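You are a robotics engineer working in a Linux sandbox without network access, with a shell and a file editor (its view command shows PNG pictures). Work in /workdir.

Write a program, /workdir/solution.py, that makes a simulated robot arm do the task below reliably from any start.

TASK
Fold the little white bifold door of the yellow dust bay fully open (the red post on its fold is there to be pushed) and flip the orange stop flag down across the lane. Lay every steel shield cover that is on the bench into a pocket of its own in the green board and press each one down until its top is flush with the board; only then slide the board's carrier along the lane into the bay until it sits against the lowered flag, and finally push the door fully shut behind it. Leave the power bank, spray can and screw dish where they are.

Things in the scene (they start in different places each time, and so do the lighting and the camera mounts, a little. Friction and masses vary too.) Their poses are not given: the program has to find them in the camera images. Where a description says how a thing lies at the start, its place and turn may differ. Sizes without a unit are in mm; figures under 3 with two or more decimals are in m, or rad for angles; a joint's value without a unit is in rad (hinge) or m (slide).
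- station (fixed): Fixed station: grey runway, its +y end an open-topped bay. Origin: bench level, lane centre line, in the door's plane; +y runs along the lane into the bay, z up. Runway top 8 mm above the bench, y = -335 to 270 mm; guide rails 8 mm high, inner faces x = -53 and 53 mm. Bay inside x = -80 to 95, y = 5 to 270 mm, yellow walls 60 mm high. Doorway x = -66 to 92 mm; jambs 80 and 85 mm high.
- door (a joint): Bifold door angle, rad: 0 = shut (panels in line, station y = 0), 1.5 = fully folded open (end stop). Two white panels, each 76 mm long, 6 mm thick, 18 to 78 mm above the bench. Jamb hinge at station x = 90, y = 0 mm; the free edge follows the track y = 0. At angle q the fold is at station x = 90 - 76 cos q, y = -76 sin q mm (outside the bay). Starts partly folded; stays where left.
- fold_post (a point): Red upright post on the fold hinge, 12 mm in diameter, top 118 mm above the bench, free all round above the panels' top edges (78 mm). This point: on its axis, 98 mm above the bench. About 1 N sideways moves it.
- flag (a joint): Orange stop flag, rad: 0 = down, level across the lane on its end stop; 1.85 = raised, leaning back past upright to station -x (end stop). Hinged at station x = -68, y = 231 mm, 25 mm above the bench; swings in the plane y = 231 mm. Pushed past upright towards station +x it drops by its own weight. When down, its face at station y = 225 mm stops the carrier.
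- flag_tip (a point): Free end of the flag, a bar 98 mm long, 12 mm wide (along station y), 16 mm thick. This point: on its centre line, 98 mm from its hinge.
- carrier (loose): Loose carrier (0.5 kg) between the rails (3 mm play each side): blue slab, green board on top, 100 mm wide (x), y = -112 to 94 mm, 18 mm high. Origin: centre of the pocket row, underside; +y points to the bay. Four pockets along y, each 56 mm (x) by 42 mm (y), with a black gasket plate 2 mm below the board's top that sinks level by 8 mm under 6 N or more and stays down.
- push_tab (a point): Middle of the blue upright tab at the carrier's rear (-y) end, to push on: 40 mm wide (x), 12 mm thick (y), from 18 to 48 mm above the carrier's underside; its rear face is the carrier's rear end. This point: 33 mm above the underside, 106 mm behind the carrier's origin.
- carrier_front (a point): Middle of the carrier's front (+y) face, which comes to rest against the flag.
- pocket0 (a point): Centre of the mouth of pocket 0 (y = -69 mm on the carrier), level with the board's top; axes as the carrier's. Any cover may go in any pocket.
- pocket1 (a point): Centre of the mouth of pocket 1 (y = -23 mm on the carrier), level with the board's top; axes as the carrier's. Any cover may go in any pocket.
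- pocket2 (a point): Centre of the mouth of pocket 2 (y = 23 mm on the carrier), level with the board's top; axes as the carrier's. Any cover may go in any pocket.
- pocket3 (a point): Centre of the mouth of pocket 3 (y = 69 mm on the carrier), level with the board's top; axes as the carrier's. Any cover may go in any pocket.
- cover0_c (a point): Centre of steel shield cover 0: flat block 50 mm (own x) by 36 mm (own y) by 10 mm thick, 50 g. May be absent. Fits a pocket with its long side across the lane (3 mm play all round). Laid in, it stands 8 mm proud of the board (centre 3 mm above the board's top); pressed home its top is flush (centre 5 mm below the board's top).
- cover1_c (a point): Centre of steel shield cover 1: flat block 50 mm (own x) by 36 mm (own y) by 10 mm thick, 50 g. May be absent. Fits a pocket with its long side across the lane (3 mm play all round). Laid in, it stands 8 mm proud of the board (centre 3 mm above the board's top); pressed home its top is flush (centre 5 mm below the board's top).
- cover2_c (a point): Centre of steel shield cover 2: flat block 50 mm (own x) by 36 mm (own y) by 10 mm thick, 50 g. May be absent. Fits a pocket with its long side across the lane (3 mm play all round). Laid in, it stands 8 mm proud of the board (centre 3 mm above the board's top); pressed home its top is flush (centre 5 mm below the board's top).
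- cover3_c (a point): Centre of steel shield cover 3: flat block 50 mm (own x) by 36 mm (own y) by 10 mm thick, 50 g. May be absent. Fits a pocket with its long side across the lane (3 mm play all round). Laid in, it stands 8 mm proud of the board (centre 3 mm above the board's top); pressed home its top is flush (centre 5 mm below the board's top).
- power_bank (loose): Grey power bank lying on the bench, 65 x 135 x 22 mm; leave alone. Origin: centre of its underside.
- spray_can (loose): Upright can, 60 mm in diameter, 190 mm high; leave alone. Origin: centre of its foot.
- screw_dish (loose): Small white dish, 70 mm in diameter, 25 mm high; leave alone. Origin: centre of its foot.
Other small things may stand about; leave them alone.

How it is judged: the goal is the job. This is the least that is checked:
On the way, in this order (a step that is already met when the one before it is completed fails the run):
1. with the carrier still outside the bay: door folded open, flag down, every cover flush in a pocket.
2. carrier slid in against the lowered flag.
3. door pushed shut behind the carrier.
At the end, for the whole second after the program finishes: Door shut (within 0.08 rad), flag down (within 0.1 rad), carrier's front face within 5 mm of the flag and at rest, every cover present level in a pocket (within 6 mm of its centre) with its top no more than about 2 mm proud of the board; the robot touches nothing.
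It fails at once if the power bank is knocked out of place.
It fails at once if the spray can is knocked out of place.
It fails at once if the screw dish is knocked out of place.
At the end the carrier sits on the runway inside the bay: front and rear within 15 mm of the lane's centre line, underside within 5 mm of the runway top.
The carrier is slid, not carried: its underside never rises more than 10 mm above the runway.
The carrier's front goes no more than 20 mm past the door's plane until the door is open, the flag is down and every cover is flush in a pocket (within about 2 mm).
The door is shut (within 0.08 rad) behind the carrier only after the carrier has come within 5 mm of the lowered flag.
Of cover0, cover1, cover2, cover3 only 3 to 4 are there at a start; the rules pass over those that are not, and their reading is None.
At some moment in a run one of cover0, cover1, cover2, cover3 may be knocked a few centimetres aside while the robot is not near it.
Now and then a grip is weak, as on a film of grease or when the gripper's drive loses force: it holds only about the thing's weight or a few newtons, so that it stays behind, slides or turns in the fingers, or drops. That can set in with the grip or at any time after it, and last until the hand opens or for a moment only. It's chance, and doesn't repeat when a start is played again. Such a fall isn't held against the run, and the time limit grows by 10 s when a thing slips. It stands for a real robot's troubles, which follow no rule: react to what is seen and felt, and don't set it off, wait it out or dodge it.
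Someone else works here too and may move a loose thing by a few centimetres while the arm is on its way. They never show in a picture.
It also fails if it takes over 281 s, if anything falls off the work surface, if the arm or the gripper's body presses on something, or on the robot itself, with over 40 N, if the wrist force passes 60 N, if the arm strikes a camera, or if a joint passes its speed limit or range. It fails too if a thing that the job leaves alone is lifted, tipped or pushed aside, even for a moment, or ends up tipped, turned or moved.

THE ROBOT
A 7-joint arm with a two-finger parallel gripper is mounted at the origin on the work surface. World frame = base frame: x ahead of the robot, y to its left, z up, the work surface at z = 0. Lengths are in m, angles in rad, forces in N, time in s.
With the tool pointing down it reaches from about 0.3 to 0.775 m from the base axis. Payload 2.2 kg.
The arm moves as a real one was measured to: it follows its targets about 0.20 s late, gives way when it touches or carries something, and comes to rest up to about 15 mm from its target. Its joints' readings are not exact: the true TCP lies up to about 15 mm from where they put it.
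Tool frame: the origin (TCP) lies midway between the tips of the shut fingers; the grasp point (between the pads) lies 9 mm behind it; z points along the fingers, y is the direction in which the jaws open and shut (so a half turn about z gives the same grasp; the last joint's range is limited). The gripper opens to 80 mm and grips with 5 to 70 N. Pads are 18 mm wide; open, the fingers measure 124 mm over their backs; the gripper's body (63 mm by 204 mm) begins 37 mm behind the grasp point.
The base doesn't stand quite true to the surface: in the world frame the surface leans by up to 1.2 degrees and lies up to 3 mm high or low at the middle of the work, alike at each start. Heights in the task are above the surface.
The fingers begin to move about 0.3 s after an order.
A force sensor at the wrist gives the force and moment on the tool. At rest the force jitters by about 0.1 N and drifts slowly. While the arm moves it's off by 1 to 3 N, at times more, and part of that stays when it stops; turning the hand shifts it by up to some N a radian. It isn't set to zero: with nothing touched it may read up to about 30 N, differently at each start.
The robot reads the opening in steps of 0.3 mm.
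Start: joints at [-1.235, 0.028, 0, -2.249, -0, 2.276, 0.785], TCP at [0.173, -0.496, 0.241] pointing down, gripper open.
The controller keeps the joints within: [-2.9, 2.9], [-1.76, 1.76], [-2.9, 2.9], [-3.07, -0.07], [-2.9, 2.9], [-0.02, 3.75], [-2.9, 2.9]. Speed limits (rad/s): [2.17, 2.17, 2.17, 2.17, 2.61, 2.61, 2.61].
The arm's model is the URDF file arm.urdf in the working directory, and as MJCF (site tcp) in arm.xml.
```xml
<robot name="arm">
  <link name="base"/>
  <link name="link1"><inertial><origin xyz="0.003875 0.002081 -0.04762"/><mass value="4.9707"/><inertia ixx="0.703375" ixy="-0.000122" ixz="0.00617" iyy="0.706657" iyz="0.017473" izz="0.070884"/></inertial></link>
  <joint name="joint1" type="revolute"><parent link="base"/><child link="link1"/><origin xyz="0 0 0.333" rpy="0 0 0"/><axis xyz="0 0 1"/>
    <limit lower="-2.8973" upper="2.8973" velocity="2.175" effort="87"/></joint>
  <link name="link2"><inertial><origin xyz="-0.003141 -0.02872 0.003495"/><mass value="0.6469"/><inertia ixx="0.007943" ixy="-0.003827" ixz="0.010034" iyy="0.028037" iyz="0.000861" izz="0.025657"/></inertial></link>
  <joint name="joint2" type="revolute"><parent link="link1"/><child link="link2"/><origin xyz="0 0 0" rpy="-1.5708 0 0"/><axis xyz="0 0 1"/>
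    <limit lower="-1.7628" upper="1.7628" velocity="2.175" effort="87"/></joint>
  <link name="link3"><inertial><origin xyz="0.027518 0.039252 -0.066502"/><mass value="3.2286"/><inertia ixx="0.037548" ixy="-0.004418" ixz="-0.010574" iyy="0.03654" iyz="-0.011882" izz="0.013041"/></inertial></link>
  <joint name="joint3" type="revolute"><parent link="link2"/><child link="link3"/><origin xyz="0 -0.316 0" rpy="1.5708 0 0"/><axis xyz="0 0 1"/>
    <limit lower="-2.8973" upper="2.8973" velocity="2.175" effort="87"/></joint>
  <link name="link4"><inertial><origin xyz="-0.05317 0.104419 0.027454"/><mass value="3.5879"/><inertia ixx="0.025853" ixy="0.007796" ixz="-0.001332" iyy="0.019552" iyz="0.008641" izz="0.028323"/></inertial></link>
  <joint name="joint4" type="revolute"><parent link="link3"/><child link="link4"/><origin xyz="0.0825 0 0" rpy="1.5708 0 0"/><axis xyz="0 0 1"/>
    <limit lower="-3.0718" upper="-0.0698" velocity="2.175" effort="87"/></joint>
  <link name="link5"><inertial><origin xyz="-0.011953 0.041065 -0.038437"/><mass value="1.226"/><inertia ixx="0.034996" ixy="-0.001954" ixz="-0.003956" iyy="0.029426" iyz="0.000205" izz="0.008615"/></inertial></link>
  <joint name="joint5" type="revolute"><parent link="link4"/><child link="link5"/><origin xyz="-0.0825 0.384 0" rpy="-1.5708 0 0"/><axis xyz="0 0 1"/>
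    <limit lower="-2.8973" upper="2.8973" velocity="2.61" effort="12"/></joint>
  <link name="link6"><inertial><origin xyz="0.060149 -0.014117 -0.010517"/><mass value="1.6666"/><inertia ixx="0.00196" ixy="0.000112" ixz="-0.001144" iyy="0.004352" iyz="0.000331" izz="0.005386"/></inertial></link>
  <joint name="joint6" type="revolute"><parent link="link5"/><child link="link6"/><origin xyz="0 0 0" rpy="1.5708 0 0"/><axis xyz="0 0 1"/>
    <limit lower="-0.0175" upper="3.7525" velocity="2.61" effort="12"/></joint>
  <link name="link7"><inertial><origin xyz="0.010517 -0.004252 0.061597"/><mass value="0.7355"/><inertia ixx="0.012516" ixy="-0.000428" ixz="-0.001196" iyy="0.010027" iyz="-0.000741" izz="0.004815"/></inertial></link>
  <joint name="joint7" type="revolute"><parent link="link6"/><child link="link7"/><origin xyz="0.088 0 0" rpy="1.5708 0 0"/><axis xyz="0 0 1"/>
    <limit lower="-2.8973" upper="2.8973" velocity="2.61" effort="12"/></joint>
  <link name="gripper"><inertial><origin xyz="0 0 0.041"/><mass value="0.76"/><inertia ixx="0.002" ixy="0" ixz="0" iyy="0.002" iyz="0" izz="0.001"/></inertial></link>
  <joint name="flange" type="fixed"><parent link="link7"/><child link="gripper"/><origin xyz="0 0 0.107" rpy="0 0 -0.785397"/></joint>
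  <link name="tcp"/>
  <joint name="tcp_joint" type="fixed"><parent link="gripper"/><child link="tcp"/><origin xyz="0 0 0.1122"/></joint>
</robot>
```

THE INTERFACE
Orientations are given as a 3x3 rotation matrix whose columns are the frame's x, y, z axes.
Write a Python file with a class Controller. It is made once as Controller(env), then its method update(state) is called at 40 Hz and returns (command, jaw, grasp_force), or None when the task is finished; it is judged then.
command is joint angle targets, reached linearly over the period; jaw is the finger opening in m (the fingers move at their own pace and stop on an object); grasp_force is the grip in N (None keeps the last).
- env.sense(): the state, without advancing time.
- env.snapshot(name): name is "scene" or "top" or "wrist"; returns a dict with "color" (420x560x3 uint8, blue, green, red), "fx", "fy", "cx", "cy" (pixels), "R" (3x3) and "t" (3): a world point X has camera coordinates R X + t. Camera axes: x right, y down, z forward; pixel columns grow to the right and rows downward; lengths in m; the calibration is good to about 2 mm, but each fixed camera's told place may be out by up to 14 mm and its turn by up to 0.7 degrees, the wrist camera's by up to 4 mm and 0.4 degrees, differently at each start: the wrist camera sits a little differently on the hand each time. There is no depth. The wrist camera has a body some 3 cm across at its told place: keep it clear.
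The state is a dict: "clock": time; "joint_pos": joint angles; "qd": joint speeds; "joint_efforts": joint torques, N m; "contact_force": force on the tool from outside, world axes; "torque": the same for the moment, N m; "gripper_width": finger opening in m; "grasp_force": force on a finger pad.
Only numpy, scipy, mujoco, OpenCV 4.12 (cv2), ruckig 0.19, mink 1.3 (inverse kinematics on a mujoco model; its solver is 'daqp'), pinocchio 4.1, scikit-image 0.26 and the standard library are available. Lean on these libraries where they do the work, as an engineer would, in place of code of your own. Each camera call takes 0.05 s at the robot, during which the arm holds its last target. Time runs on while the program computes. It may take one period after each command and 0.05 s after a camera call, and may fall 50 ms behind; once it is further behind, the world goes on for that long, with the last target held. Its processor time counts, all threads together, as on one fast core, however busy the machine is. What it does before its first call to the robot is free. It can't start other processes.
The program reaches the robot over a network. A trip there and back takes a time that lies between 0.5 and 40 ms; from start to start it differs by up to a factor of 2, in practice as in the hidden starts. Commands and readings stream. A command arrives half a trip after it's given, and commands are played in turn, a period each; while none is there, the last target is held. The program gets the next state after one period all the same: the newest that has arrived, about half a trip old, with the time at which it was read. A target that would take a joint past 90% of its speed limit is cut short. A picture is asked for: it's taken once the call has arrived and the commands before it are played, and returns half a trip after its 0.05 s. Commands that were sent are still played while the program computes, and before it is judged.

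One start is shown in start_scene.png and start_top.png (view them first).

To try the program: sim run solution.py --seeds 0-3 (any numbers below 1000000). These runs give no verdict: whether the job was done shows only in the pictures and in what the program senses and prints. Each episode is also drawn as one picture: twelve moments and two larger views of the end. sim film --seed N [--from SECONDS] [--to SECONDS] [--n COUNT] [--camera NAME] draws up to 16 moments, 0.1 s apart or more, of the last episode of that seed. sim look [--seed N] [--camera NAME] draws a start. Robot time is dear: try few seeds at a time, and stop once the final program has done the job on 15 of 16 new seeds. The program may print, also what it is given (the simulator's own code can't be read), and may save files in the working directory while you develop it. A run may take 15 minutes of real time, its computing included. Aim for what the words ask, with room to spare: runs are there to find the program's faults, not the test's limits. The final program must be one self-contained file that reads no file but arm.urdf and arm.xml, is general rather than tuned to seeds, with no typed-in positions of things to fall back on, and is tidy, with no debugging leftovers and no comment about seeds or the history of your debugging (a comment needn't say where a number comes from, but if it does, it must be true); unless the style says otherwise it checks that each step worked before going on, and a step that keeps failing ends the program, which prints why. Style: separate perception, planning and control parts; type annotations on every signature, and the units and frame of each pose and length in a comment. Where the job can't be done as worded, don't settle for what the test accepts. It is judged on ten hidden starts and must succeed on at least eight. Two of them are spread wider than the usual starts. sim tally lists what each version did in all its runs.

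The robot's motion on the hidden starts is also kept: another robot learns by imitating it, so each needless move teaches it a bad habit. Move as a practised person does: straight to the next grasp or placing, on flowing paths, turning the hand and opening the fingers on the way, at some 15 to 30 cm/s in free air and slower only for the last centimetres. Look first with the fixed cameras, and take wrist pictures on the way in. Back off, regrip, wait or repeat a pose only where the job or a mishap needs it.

View /workdir/start_scene.png

View /workdir/start_top.png

```bash
cd /workdir; ls -la; cat arm.xml; sim --help; nproc; python -V
```

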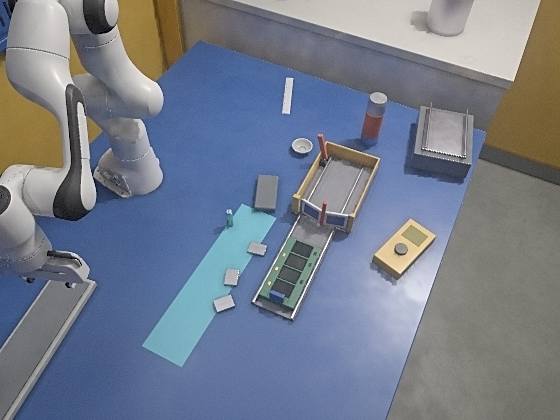

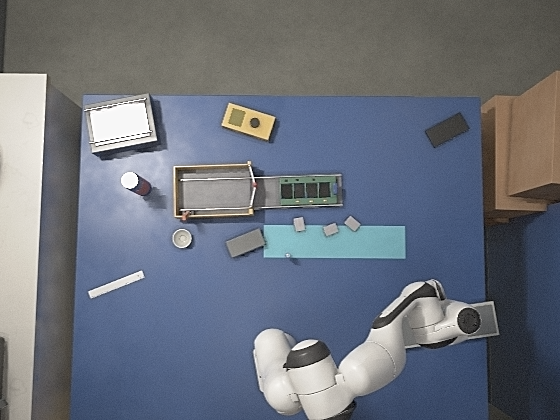

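```text
total 704
drwxr-xr-x  3 agent agent   4096 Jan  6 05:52 .
drwxr-xr-x 23 root  root    4096 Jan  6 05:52 ..
-rw-r--r--  1 agent agent   3571 Jan  1  1970 arm.urdf
-rw-r--r--  1 agent agent   2541 Jan  1  1970 arm.xml
drwxr-xr-x  2 agent agent   4096 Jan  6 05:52 pics
-rw-r--r--  1 agent agent 347999 Jan  1  1970 start_scene.png
-rw-r--r--  1 agent agent 350210 Jan  1  1970 start_top.png
<mujoco model="arm">
  <compiler angle="radian" eulerseq="XYZ"/>
  <worldbody>
    <body name="link1" pos="0 0 0.333" euler="0 0 0">
      <joint name="joint1" axis="0 0 1" range="-2.8973 2.8973" armature="0.186"/>
      <inertial pos="0.003875 0.002081 -0.04762" mass="4.9707" fullinertia="0.703375 0.706657 0.070884 -0.000122 0.00617 0.017473"/>
      <body name="link2" pos="0 0 0" euler="-1.5708 0 0">
        <joint name="joint2" axis="0 0 1" range="-1.7628 1.7628" armature="0.12"/>
        <inertial pos="-0.003141 -0.02872 0.003495" mass="0.6469" fullinertia="0.007943 0.028037 0.025657 -0.003827 0.010034 0.000861"/>
        <body name="link3" pos="0 -0.316 0" euler="1.5708 0 0">
          <joint name="joint3" axis="0 0 1" range="-2.8973 2.8973" armature="0.113"/>
          <inertial pos="0.027518 0.039252 -0.066502" mass="3.2286" fullinertia="0.037548 0.03654 0.013041 -0.004418 -0.010574 -0.011882"/>
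          <body name="link4" pos="0.0825 0 0" euler="1.5708 0 0">
            <joint name="joint4" axis="0 0 1" range="-3.0718 -0.0698" armature="0.0824"/>
            <inertial pos="-0.05317 0.104419 0.027454" mass="3.5879" fullinertia="0.025853 0.019552 0.028323 0.007796 -0.001332 0.008641"/>
            <body name="link5" pos="-0.0825 0.384 0" euler="-1.5708 0 0">
              <joint name="joint5" axis="0 0 1" range="-2.8973 2.8973" armature="0.0737"/>
              <inertial pos="-0.011953 0.041065 -0.038437" mass="1.226" fullinertia="0.034996 0.029426 0.008615 -0.001954 -0.003956 0.000205"/>
              <body name="link6" pos="0 0 0" euler="1.5708 0 0">
                <joint name="joint6" axis="0 0 1" range="-0.0175 3.7525" armature="0.0347"/>
                <inertial pos="0.060149 -0.014117 -0.010517" mass="1.6666" fullinertia="0.00196 0.004352 0.005386 0.000112 -0.001144 0.000331"/>
                <body name="link7" pos="0.088 0 0" euler="1.5708 0 0">
                  <joint name="joint7" axis="0 0 1" range="-2.8973 2.8973" armature="0.0344"/>
                  <inertial pos="0.010517 -0.004252 0.061597" mass="0.7355" fullinertia="0.012516 0.010027 0.004815 -0.000428 -0.001196 -0.000741"/>
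                  <body name="gripper" pos="0 0 0.107" euler="0 0 -0.785397">
                    <inertial pos="0 0 0.041" mass="0.76" diaginertia="0.002 0.002 0.001"/>
                    <site name="tcp" pos="0 0 0.1122"/>
                  </body>
                </body>
              </body>
            </body>
          </body>
        </body>
      </body>
    </body>
  </worldbody>
</mujoco>usage: sim [-h] {run,look,film,tally} ...

positional arguments:
  {run,look,film,tally}

options:
  -h, --help            show this help message and exit
4
Python 3.13.15
```

```bash
cd /workdir; for c in run look film tally; do sim $c --help; done; ls pics; sim look --seed 1; sim look --seed 1 --camera wrist; ls -la pics; sim tally
```

```text
usage: sim run [-h] [--seeds SEEDS] [--film] program

positional arguments:
  program

options:
  -h, --help     show this help message and exit
  --seeds SEEDS
  --film
usage: sim look [-h] [--seed SEED] [--camera CAMERA]

options:
  -h, --help       show this help message and exit
  --seed SEED
  --camera CAMERA
usage: sim film [-h] [--seed SEED] [--from START] [--to STOP] [--n N]
                [--camera CAMERA]

options:
  -h, --help       show this help message and exit
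  --seed SEED
  --from START
  --to STOP
  --n N
  --camera CAMERA
usage: sim tally [-h] [program]

positional arguments:
  program

options:
  -h, --help  show this help message and exit
picture: /workdir/pics/look_1.png
picture: /workdir/pics/look_2.png
total 644
drwxr-xr-x 2 agent agent   4096 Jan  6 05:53 .
drwxr-xr-x 3 agent agent   4096 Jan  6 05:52 ..
-rw-r--r-- 1 agent agent 358984 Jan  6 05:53 look_1.png
-rw-r--r-- 1 agent agent 289537 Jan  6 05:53 look_2.png
no runs yet
```

View /workdir/pics/look_1.png

View /workdir/pics/look_2.png

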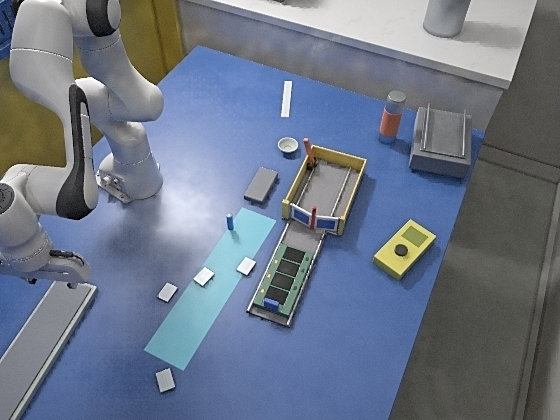

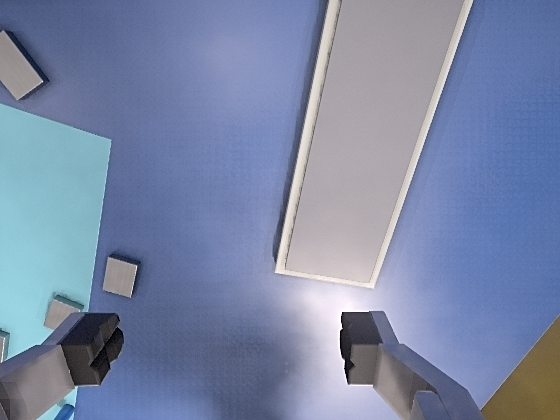

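```bash
cd /workdir; mkdir -p dev/looks; for s in 2 3 4 5 6 7 8 9 10 11 12 13; do p=$(sim look --seed $s --camera top | awk '{print $2}'); mv $p dev/looks/top_$s.png; done
python -c "
import cv2,numpy as np
ims=[cv2.resize(cv2.imread(f'dev/looks/top_{s}.png')[80:330,70:490],None,fx=1.4,fy=1.4,interpolation=cv2.INTER_CUBIC) for s in range(2,14)]
cv2.imwrite('dev/m.png',np.vstack([np.hstack(ims[i:i+3]) for i in range(0,12,3)]))"
```

View /workdir/dev/m.png

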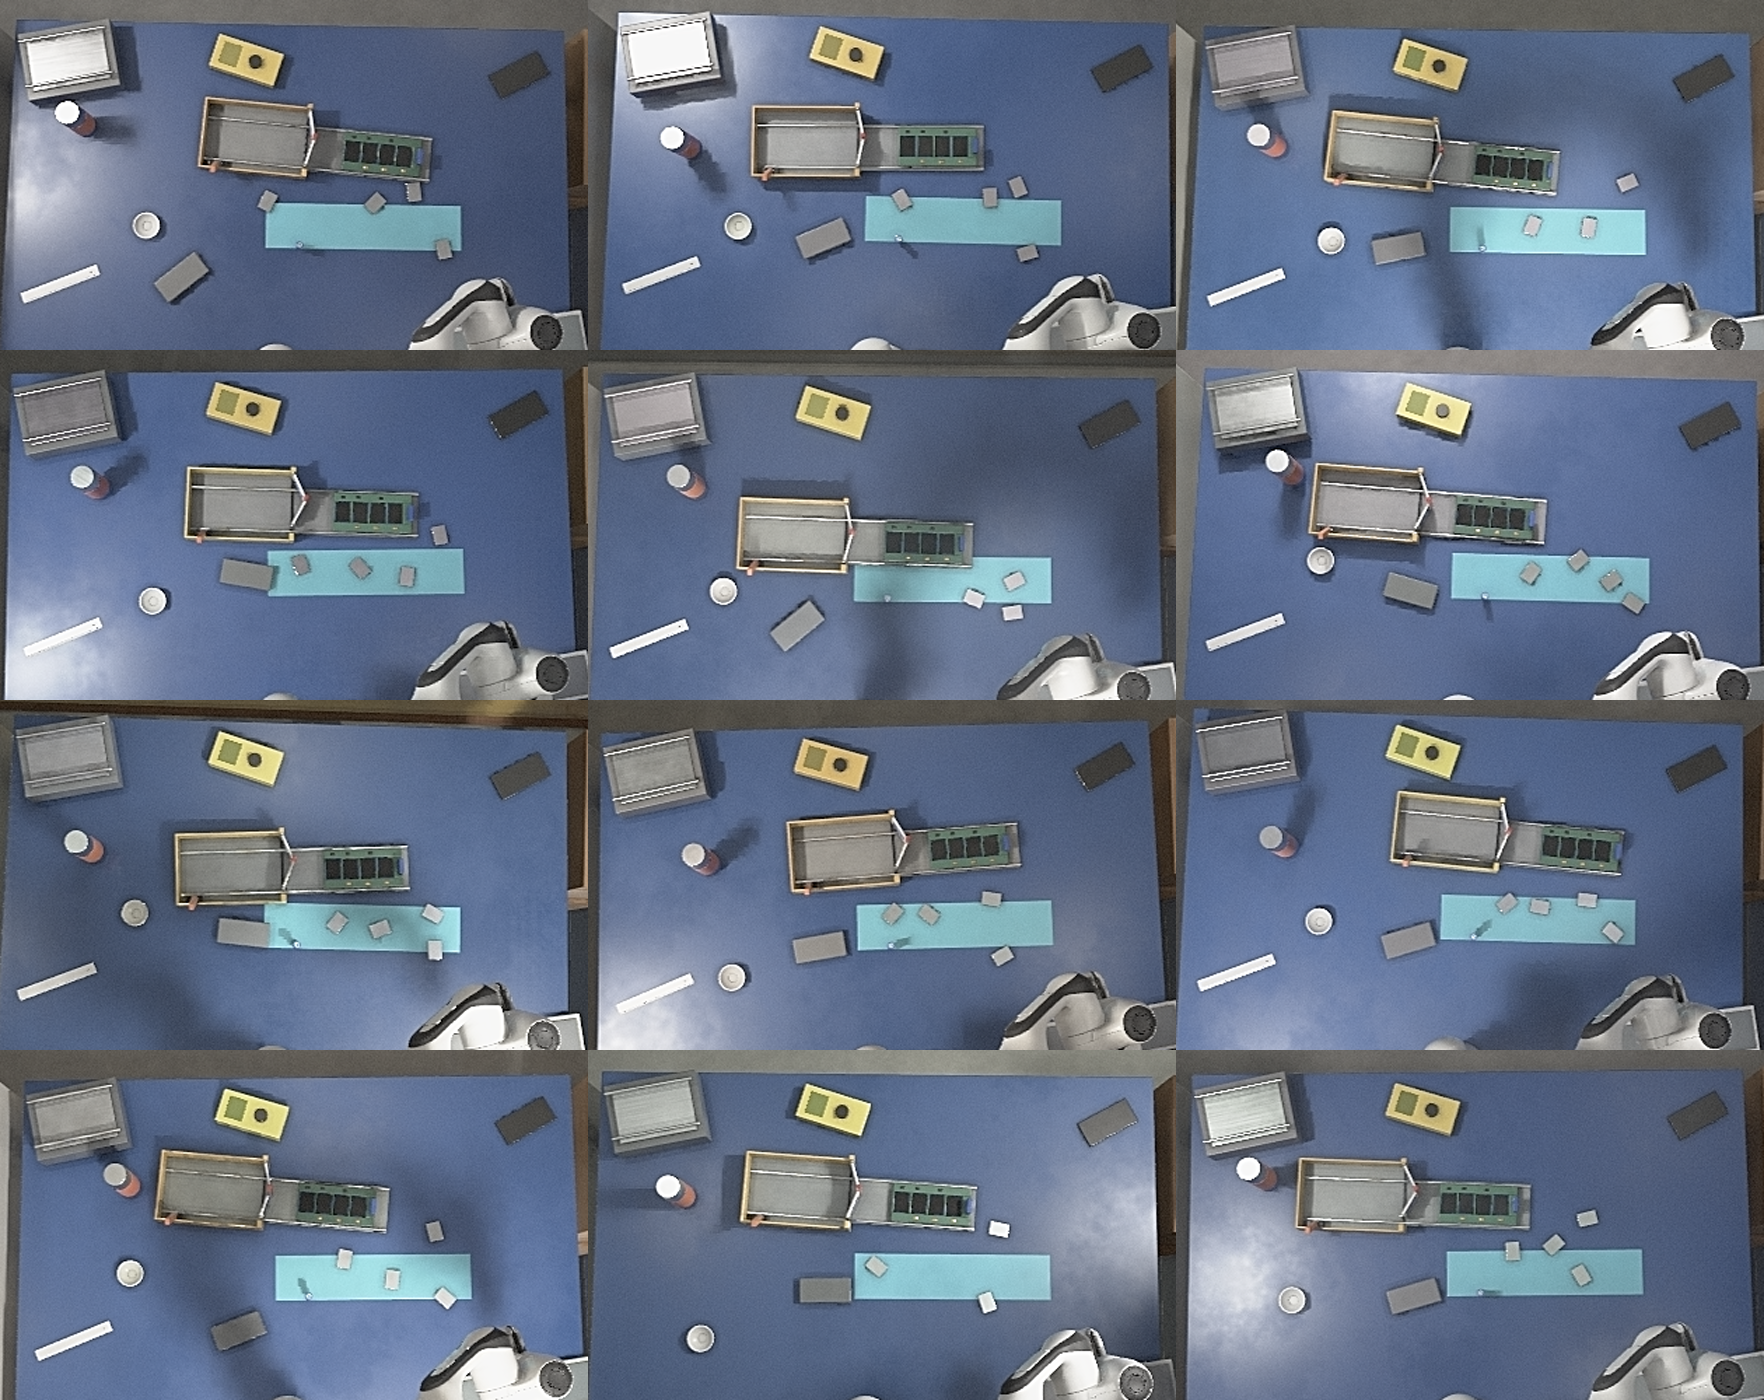

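```bash
cd /workdir; cat > dev/probe0.py <<'E'
import numpy as np, pickle, time
class Controller:
    def __init__(s, env):
        s.env=env; s.n=0
    def update(s, st):
        d={n:s.env.snapshot(n) for n in ('scene','top','wrist')}
        d['st']=st
        np.set_printoptions(precision=4,suppress=True)
        print(st)
        for n in ('scene','top','wrist'):
            c=d[n]; print(n,{k:v for k,v in c.items() if k!='color'}, -np.array(c['R']).T@c['t'])
        pickle.dump(d,open('/workdir/dev/p0_%d.pkl'%int(time.time()*1000),'wb'))
        return None
E
time sim run dev/probe0.py --seeds 0; ls dev pics
```

```text
seed 0: ran (1.46 s)
  peaks (forces smoothed over 0.04 s; joint_speed as a share of its limit): {'wrist_N': 0.06, 'joint_speed': 0.0}
  printed:
    {'clock': 0.0, 'joint_pos': array([-1.2351,  0.0279,  0.0001, -2.2491, -0.    ,  2.276 ,  0.7854]), 'qd': array([-0.001 , -0.0004, -0.0005,  0.0007,  0.0007,  0.0015,  0.0001]), 'joint_efforts': array([ -0.1411, -28.9839,  -0.0384,  21.0279,   0.4754,   2.316 ,
             0.0978]), 'contact_force': array([  3.5272,   6.7862, -11.3673]), 'torque': array([ 0.2142, -0.0104,  0.0591]), 'grasp_force': 0.0, 'gripper_width': 0.08043399999999999}
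    scene {'fx': 497.50787764379356, 'fy': 497.50787764379356, 'cx': 273.4579538490813, 'cy': 209.61486111992667, 'R': array([[ 0.894 ,  0.448 ,  0.0038],
           [ 0.354 , -0.7012, -0.6189],
           [-0.2746,  0.5546, -0.7855]]), 't': array([-0.4242, -0.086 ,  1.6306])} [ 0.8574 -0.7746  1.2292]
    top {'fx': 527.5435904213754, 'fy': 527.5435904213754, 'cx': 274.2180629995282, 'cy': 218.53183118058678, 'R': array([[-0.0131, -0.9998, -0.0166],
           [-0.996 ,  0.0145, -0.0882],
           [ 0.0884,  0.0154, -0.996 ]]), 't': array([0.0148, 0.4866, 1.9049])} [ 0.3164 -0.0215  1.9403]
    wrist {'fx': 312.5080383111382, 'fy': 312.5080383111382, 'cx': 283.49927472714216, 'cy': 210.3608069554739, 'R': array([[-0.944 , -0.33  , -0.0003],
           [-0.3072,  0.8786,  0.3655],
           [-0.1203,  0.3452, -0.9308]]), 't': array([-0.0185,  0.4407,  0.5308])} [ 0.1818 -0.5766  0.333 ]
1 run
dev:
looks
m.png
p0_1799214847083.pkl
probe0.py

pics:
look_1.png
look_2.png

real	0m3.214s
user	0m0.041s
sys	0m0.008s
```

```bash
cd /workdir; for s in $(seq 14 73); do p=$(sim look --seed $s --camera top | awk '{print $2}'); mv $p dev/looks/top_$s.png; done
python -c "
import cv2,numpy as np
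for k in range(2):
  ims=[cv2.resize(cv2.imread(f'dev/looks/top_{s}.png')[130:310,100:440],None,fx=1.1,fy=1.1,interpolation=cv2.INTER_CUBIC) for s in range(14+30*k,44+30*k)]
  for i,m in enumerate(ims): cv2.putText(m,str(14+30*k+i),(3,190),0,.6,(0,255,255),1)
  cv2.imwrite(f'dev/m{k}.png',np.vstack([np.hstack(ims[i:i+5]) for i in range(0,30,5)]))"
cat > dev/probe1.py <<'E'
import numpy as np, pickle, time, mujoco
from scipy.spatial.transform import Rotation as Rot
m=mujoco.MjModel.from_xml_path('arm.xml'); d=mujoco.MjData(m)
def fk(q):
    d.qpos[:]=q; mujoco.mj_kinematics(m,d); mujoco.mj_comPos(m,d)
    J=np.zeros((6,7)); mujoco.mj_jacSite(m,d,J[:3],J[3:],0)
    return d.site_xpos[0].copy(), d.site_xmat[0].reshape(3,3).copy(), J
def Rd(yaw): return Rot.from_euler('z',yaw).as_matrix()@np.diag([1,-1,-1.])
def ik(q,p,R):
    q=q.copy()
    for i in range(4):
        p0,R0,J=fk(q); e=np.r_[p-p0,Rot.from_matrix(R@R0.T).as_rotvec()]
        Ji=np.linalg.pinv(J); z=np.zeros(7); z[2]=-0.05*q[2]
        q+=Ji@e+(np.eye(7)-Ji@J)@z
    return q
class Controller:
    def __init__(s, env):
        s.env=env; s.log=[]; s.pics=[]; s.g=s.run(); s.jaw=.08
    def snap(s,n,tag):
        c=s.env.snapshot(n); s.pics.append((tag,n,c,s.st,s.env.sense()))
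    def go(s,p,T,hold=0.,snaps=()):
        a=s.x.copy(); p=np.array(p,float); N=int(T*40)
        for i in range(1,N+1):
            u=i/N; s.x=a+(p-a)*(10*u**3-15*u**4+6*u**5)
            s.q=ik(s.q,s.x[:3],Rd(s.x[3]))
            if i in snaps: s.snap('wrist','moving')
            yield
        for i in range(int(hold*40)): yield
    def run(s):
        s.q=s.st['joint_pos'].copy(); p,R,_=fk(s.q); s.x=np.r_[p,np.arctan2(R[1,0],R[0,0])]
        for n in ('scene','top','wrist'): s.snap(n,'start')
        h=-np.pi/2
        for k,(p,T,j) in enumerate([([.45,-.2,.22,h],2,.08),([.55,-.15,.12,h],1.2,.065),([.55,-.15,.07,h],1,.05),([.45,-.2,.05,-.5],1.5,.036),([.45,-.2,.06,-.5],.5,.02),([.452,-.2,.06,-.5],.5,0.0),([.5,-.1,.2,h],1.5,0),([.52,.05,.18,h],1.2,0),([.45,.25,.17,-1.2],1.5,0),([.55,-.1,.17,0],2,0.08)]):
            s.jaw=j
            yield from s.go(p,T,1.0,snaps=(40,) if k in (0,9) else ())
            s.snap('wrist','rest')
        s.snap('top','end'); s.snap('scene','end')
    def update(s, st):
        s.st=st
        try: next(s.g)
        except StopIteration:
            pickle.dump((s.log,s.pics),open('/workdir/dev/p1_%d.pkl'%int(time.time()),'wb')); return None
        s.log.append((st,s.q.copy(),s.jaw))
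        return s.q,s.jaw,20
E
time sim run dev/probe1.py --seeds 0
```

View /workdir/dev/m0.png

View /workdir/dev/m1.png

```text
seed 0: ran (25.07 s)
  peaks (forces smoothed over 0.04 s; joint_speed as a share of its limit): {'wrist_N': 1.41, 'joint_speed': 0.65}
seed 0 drawn, picture: /workdir/pics/film_2_0.png
1 run

real	0m26.965s
user	0m0.034s
sys	0m0.008s
```

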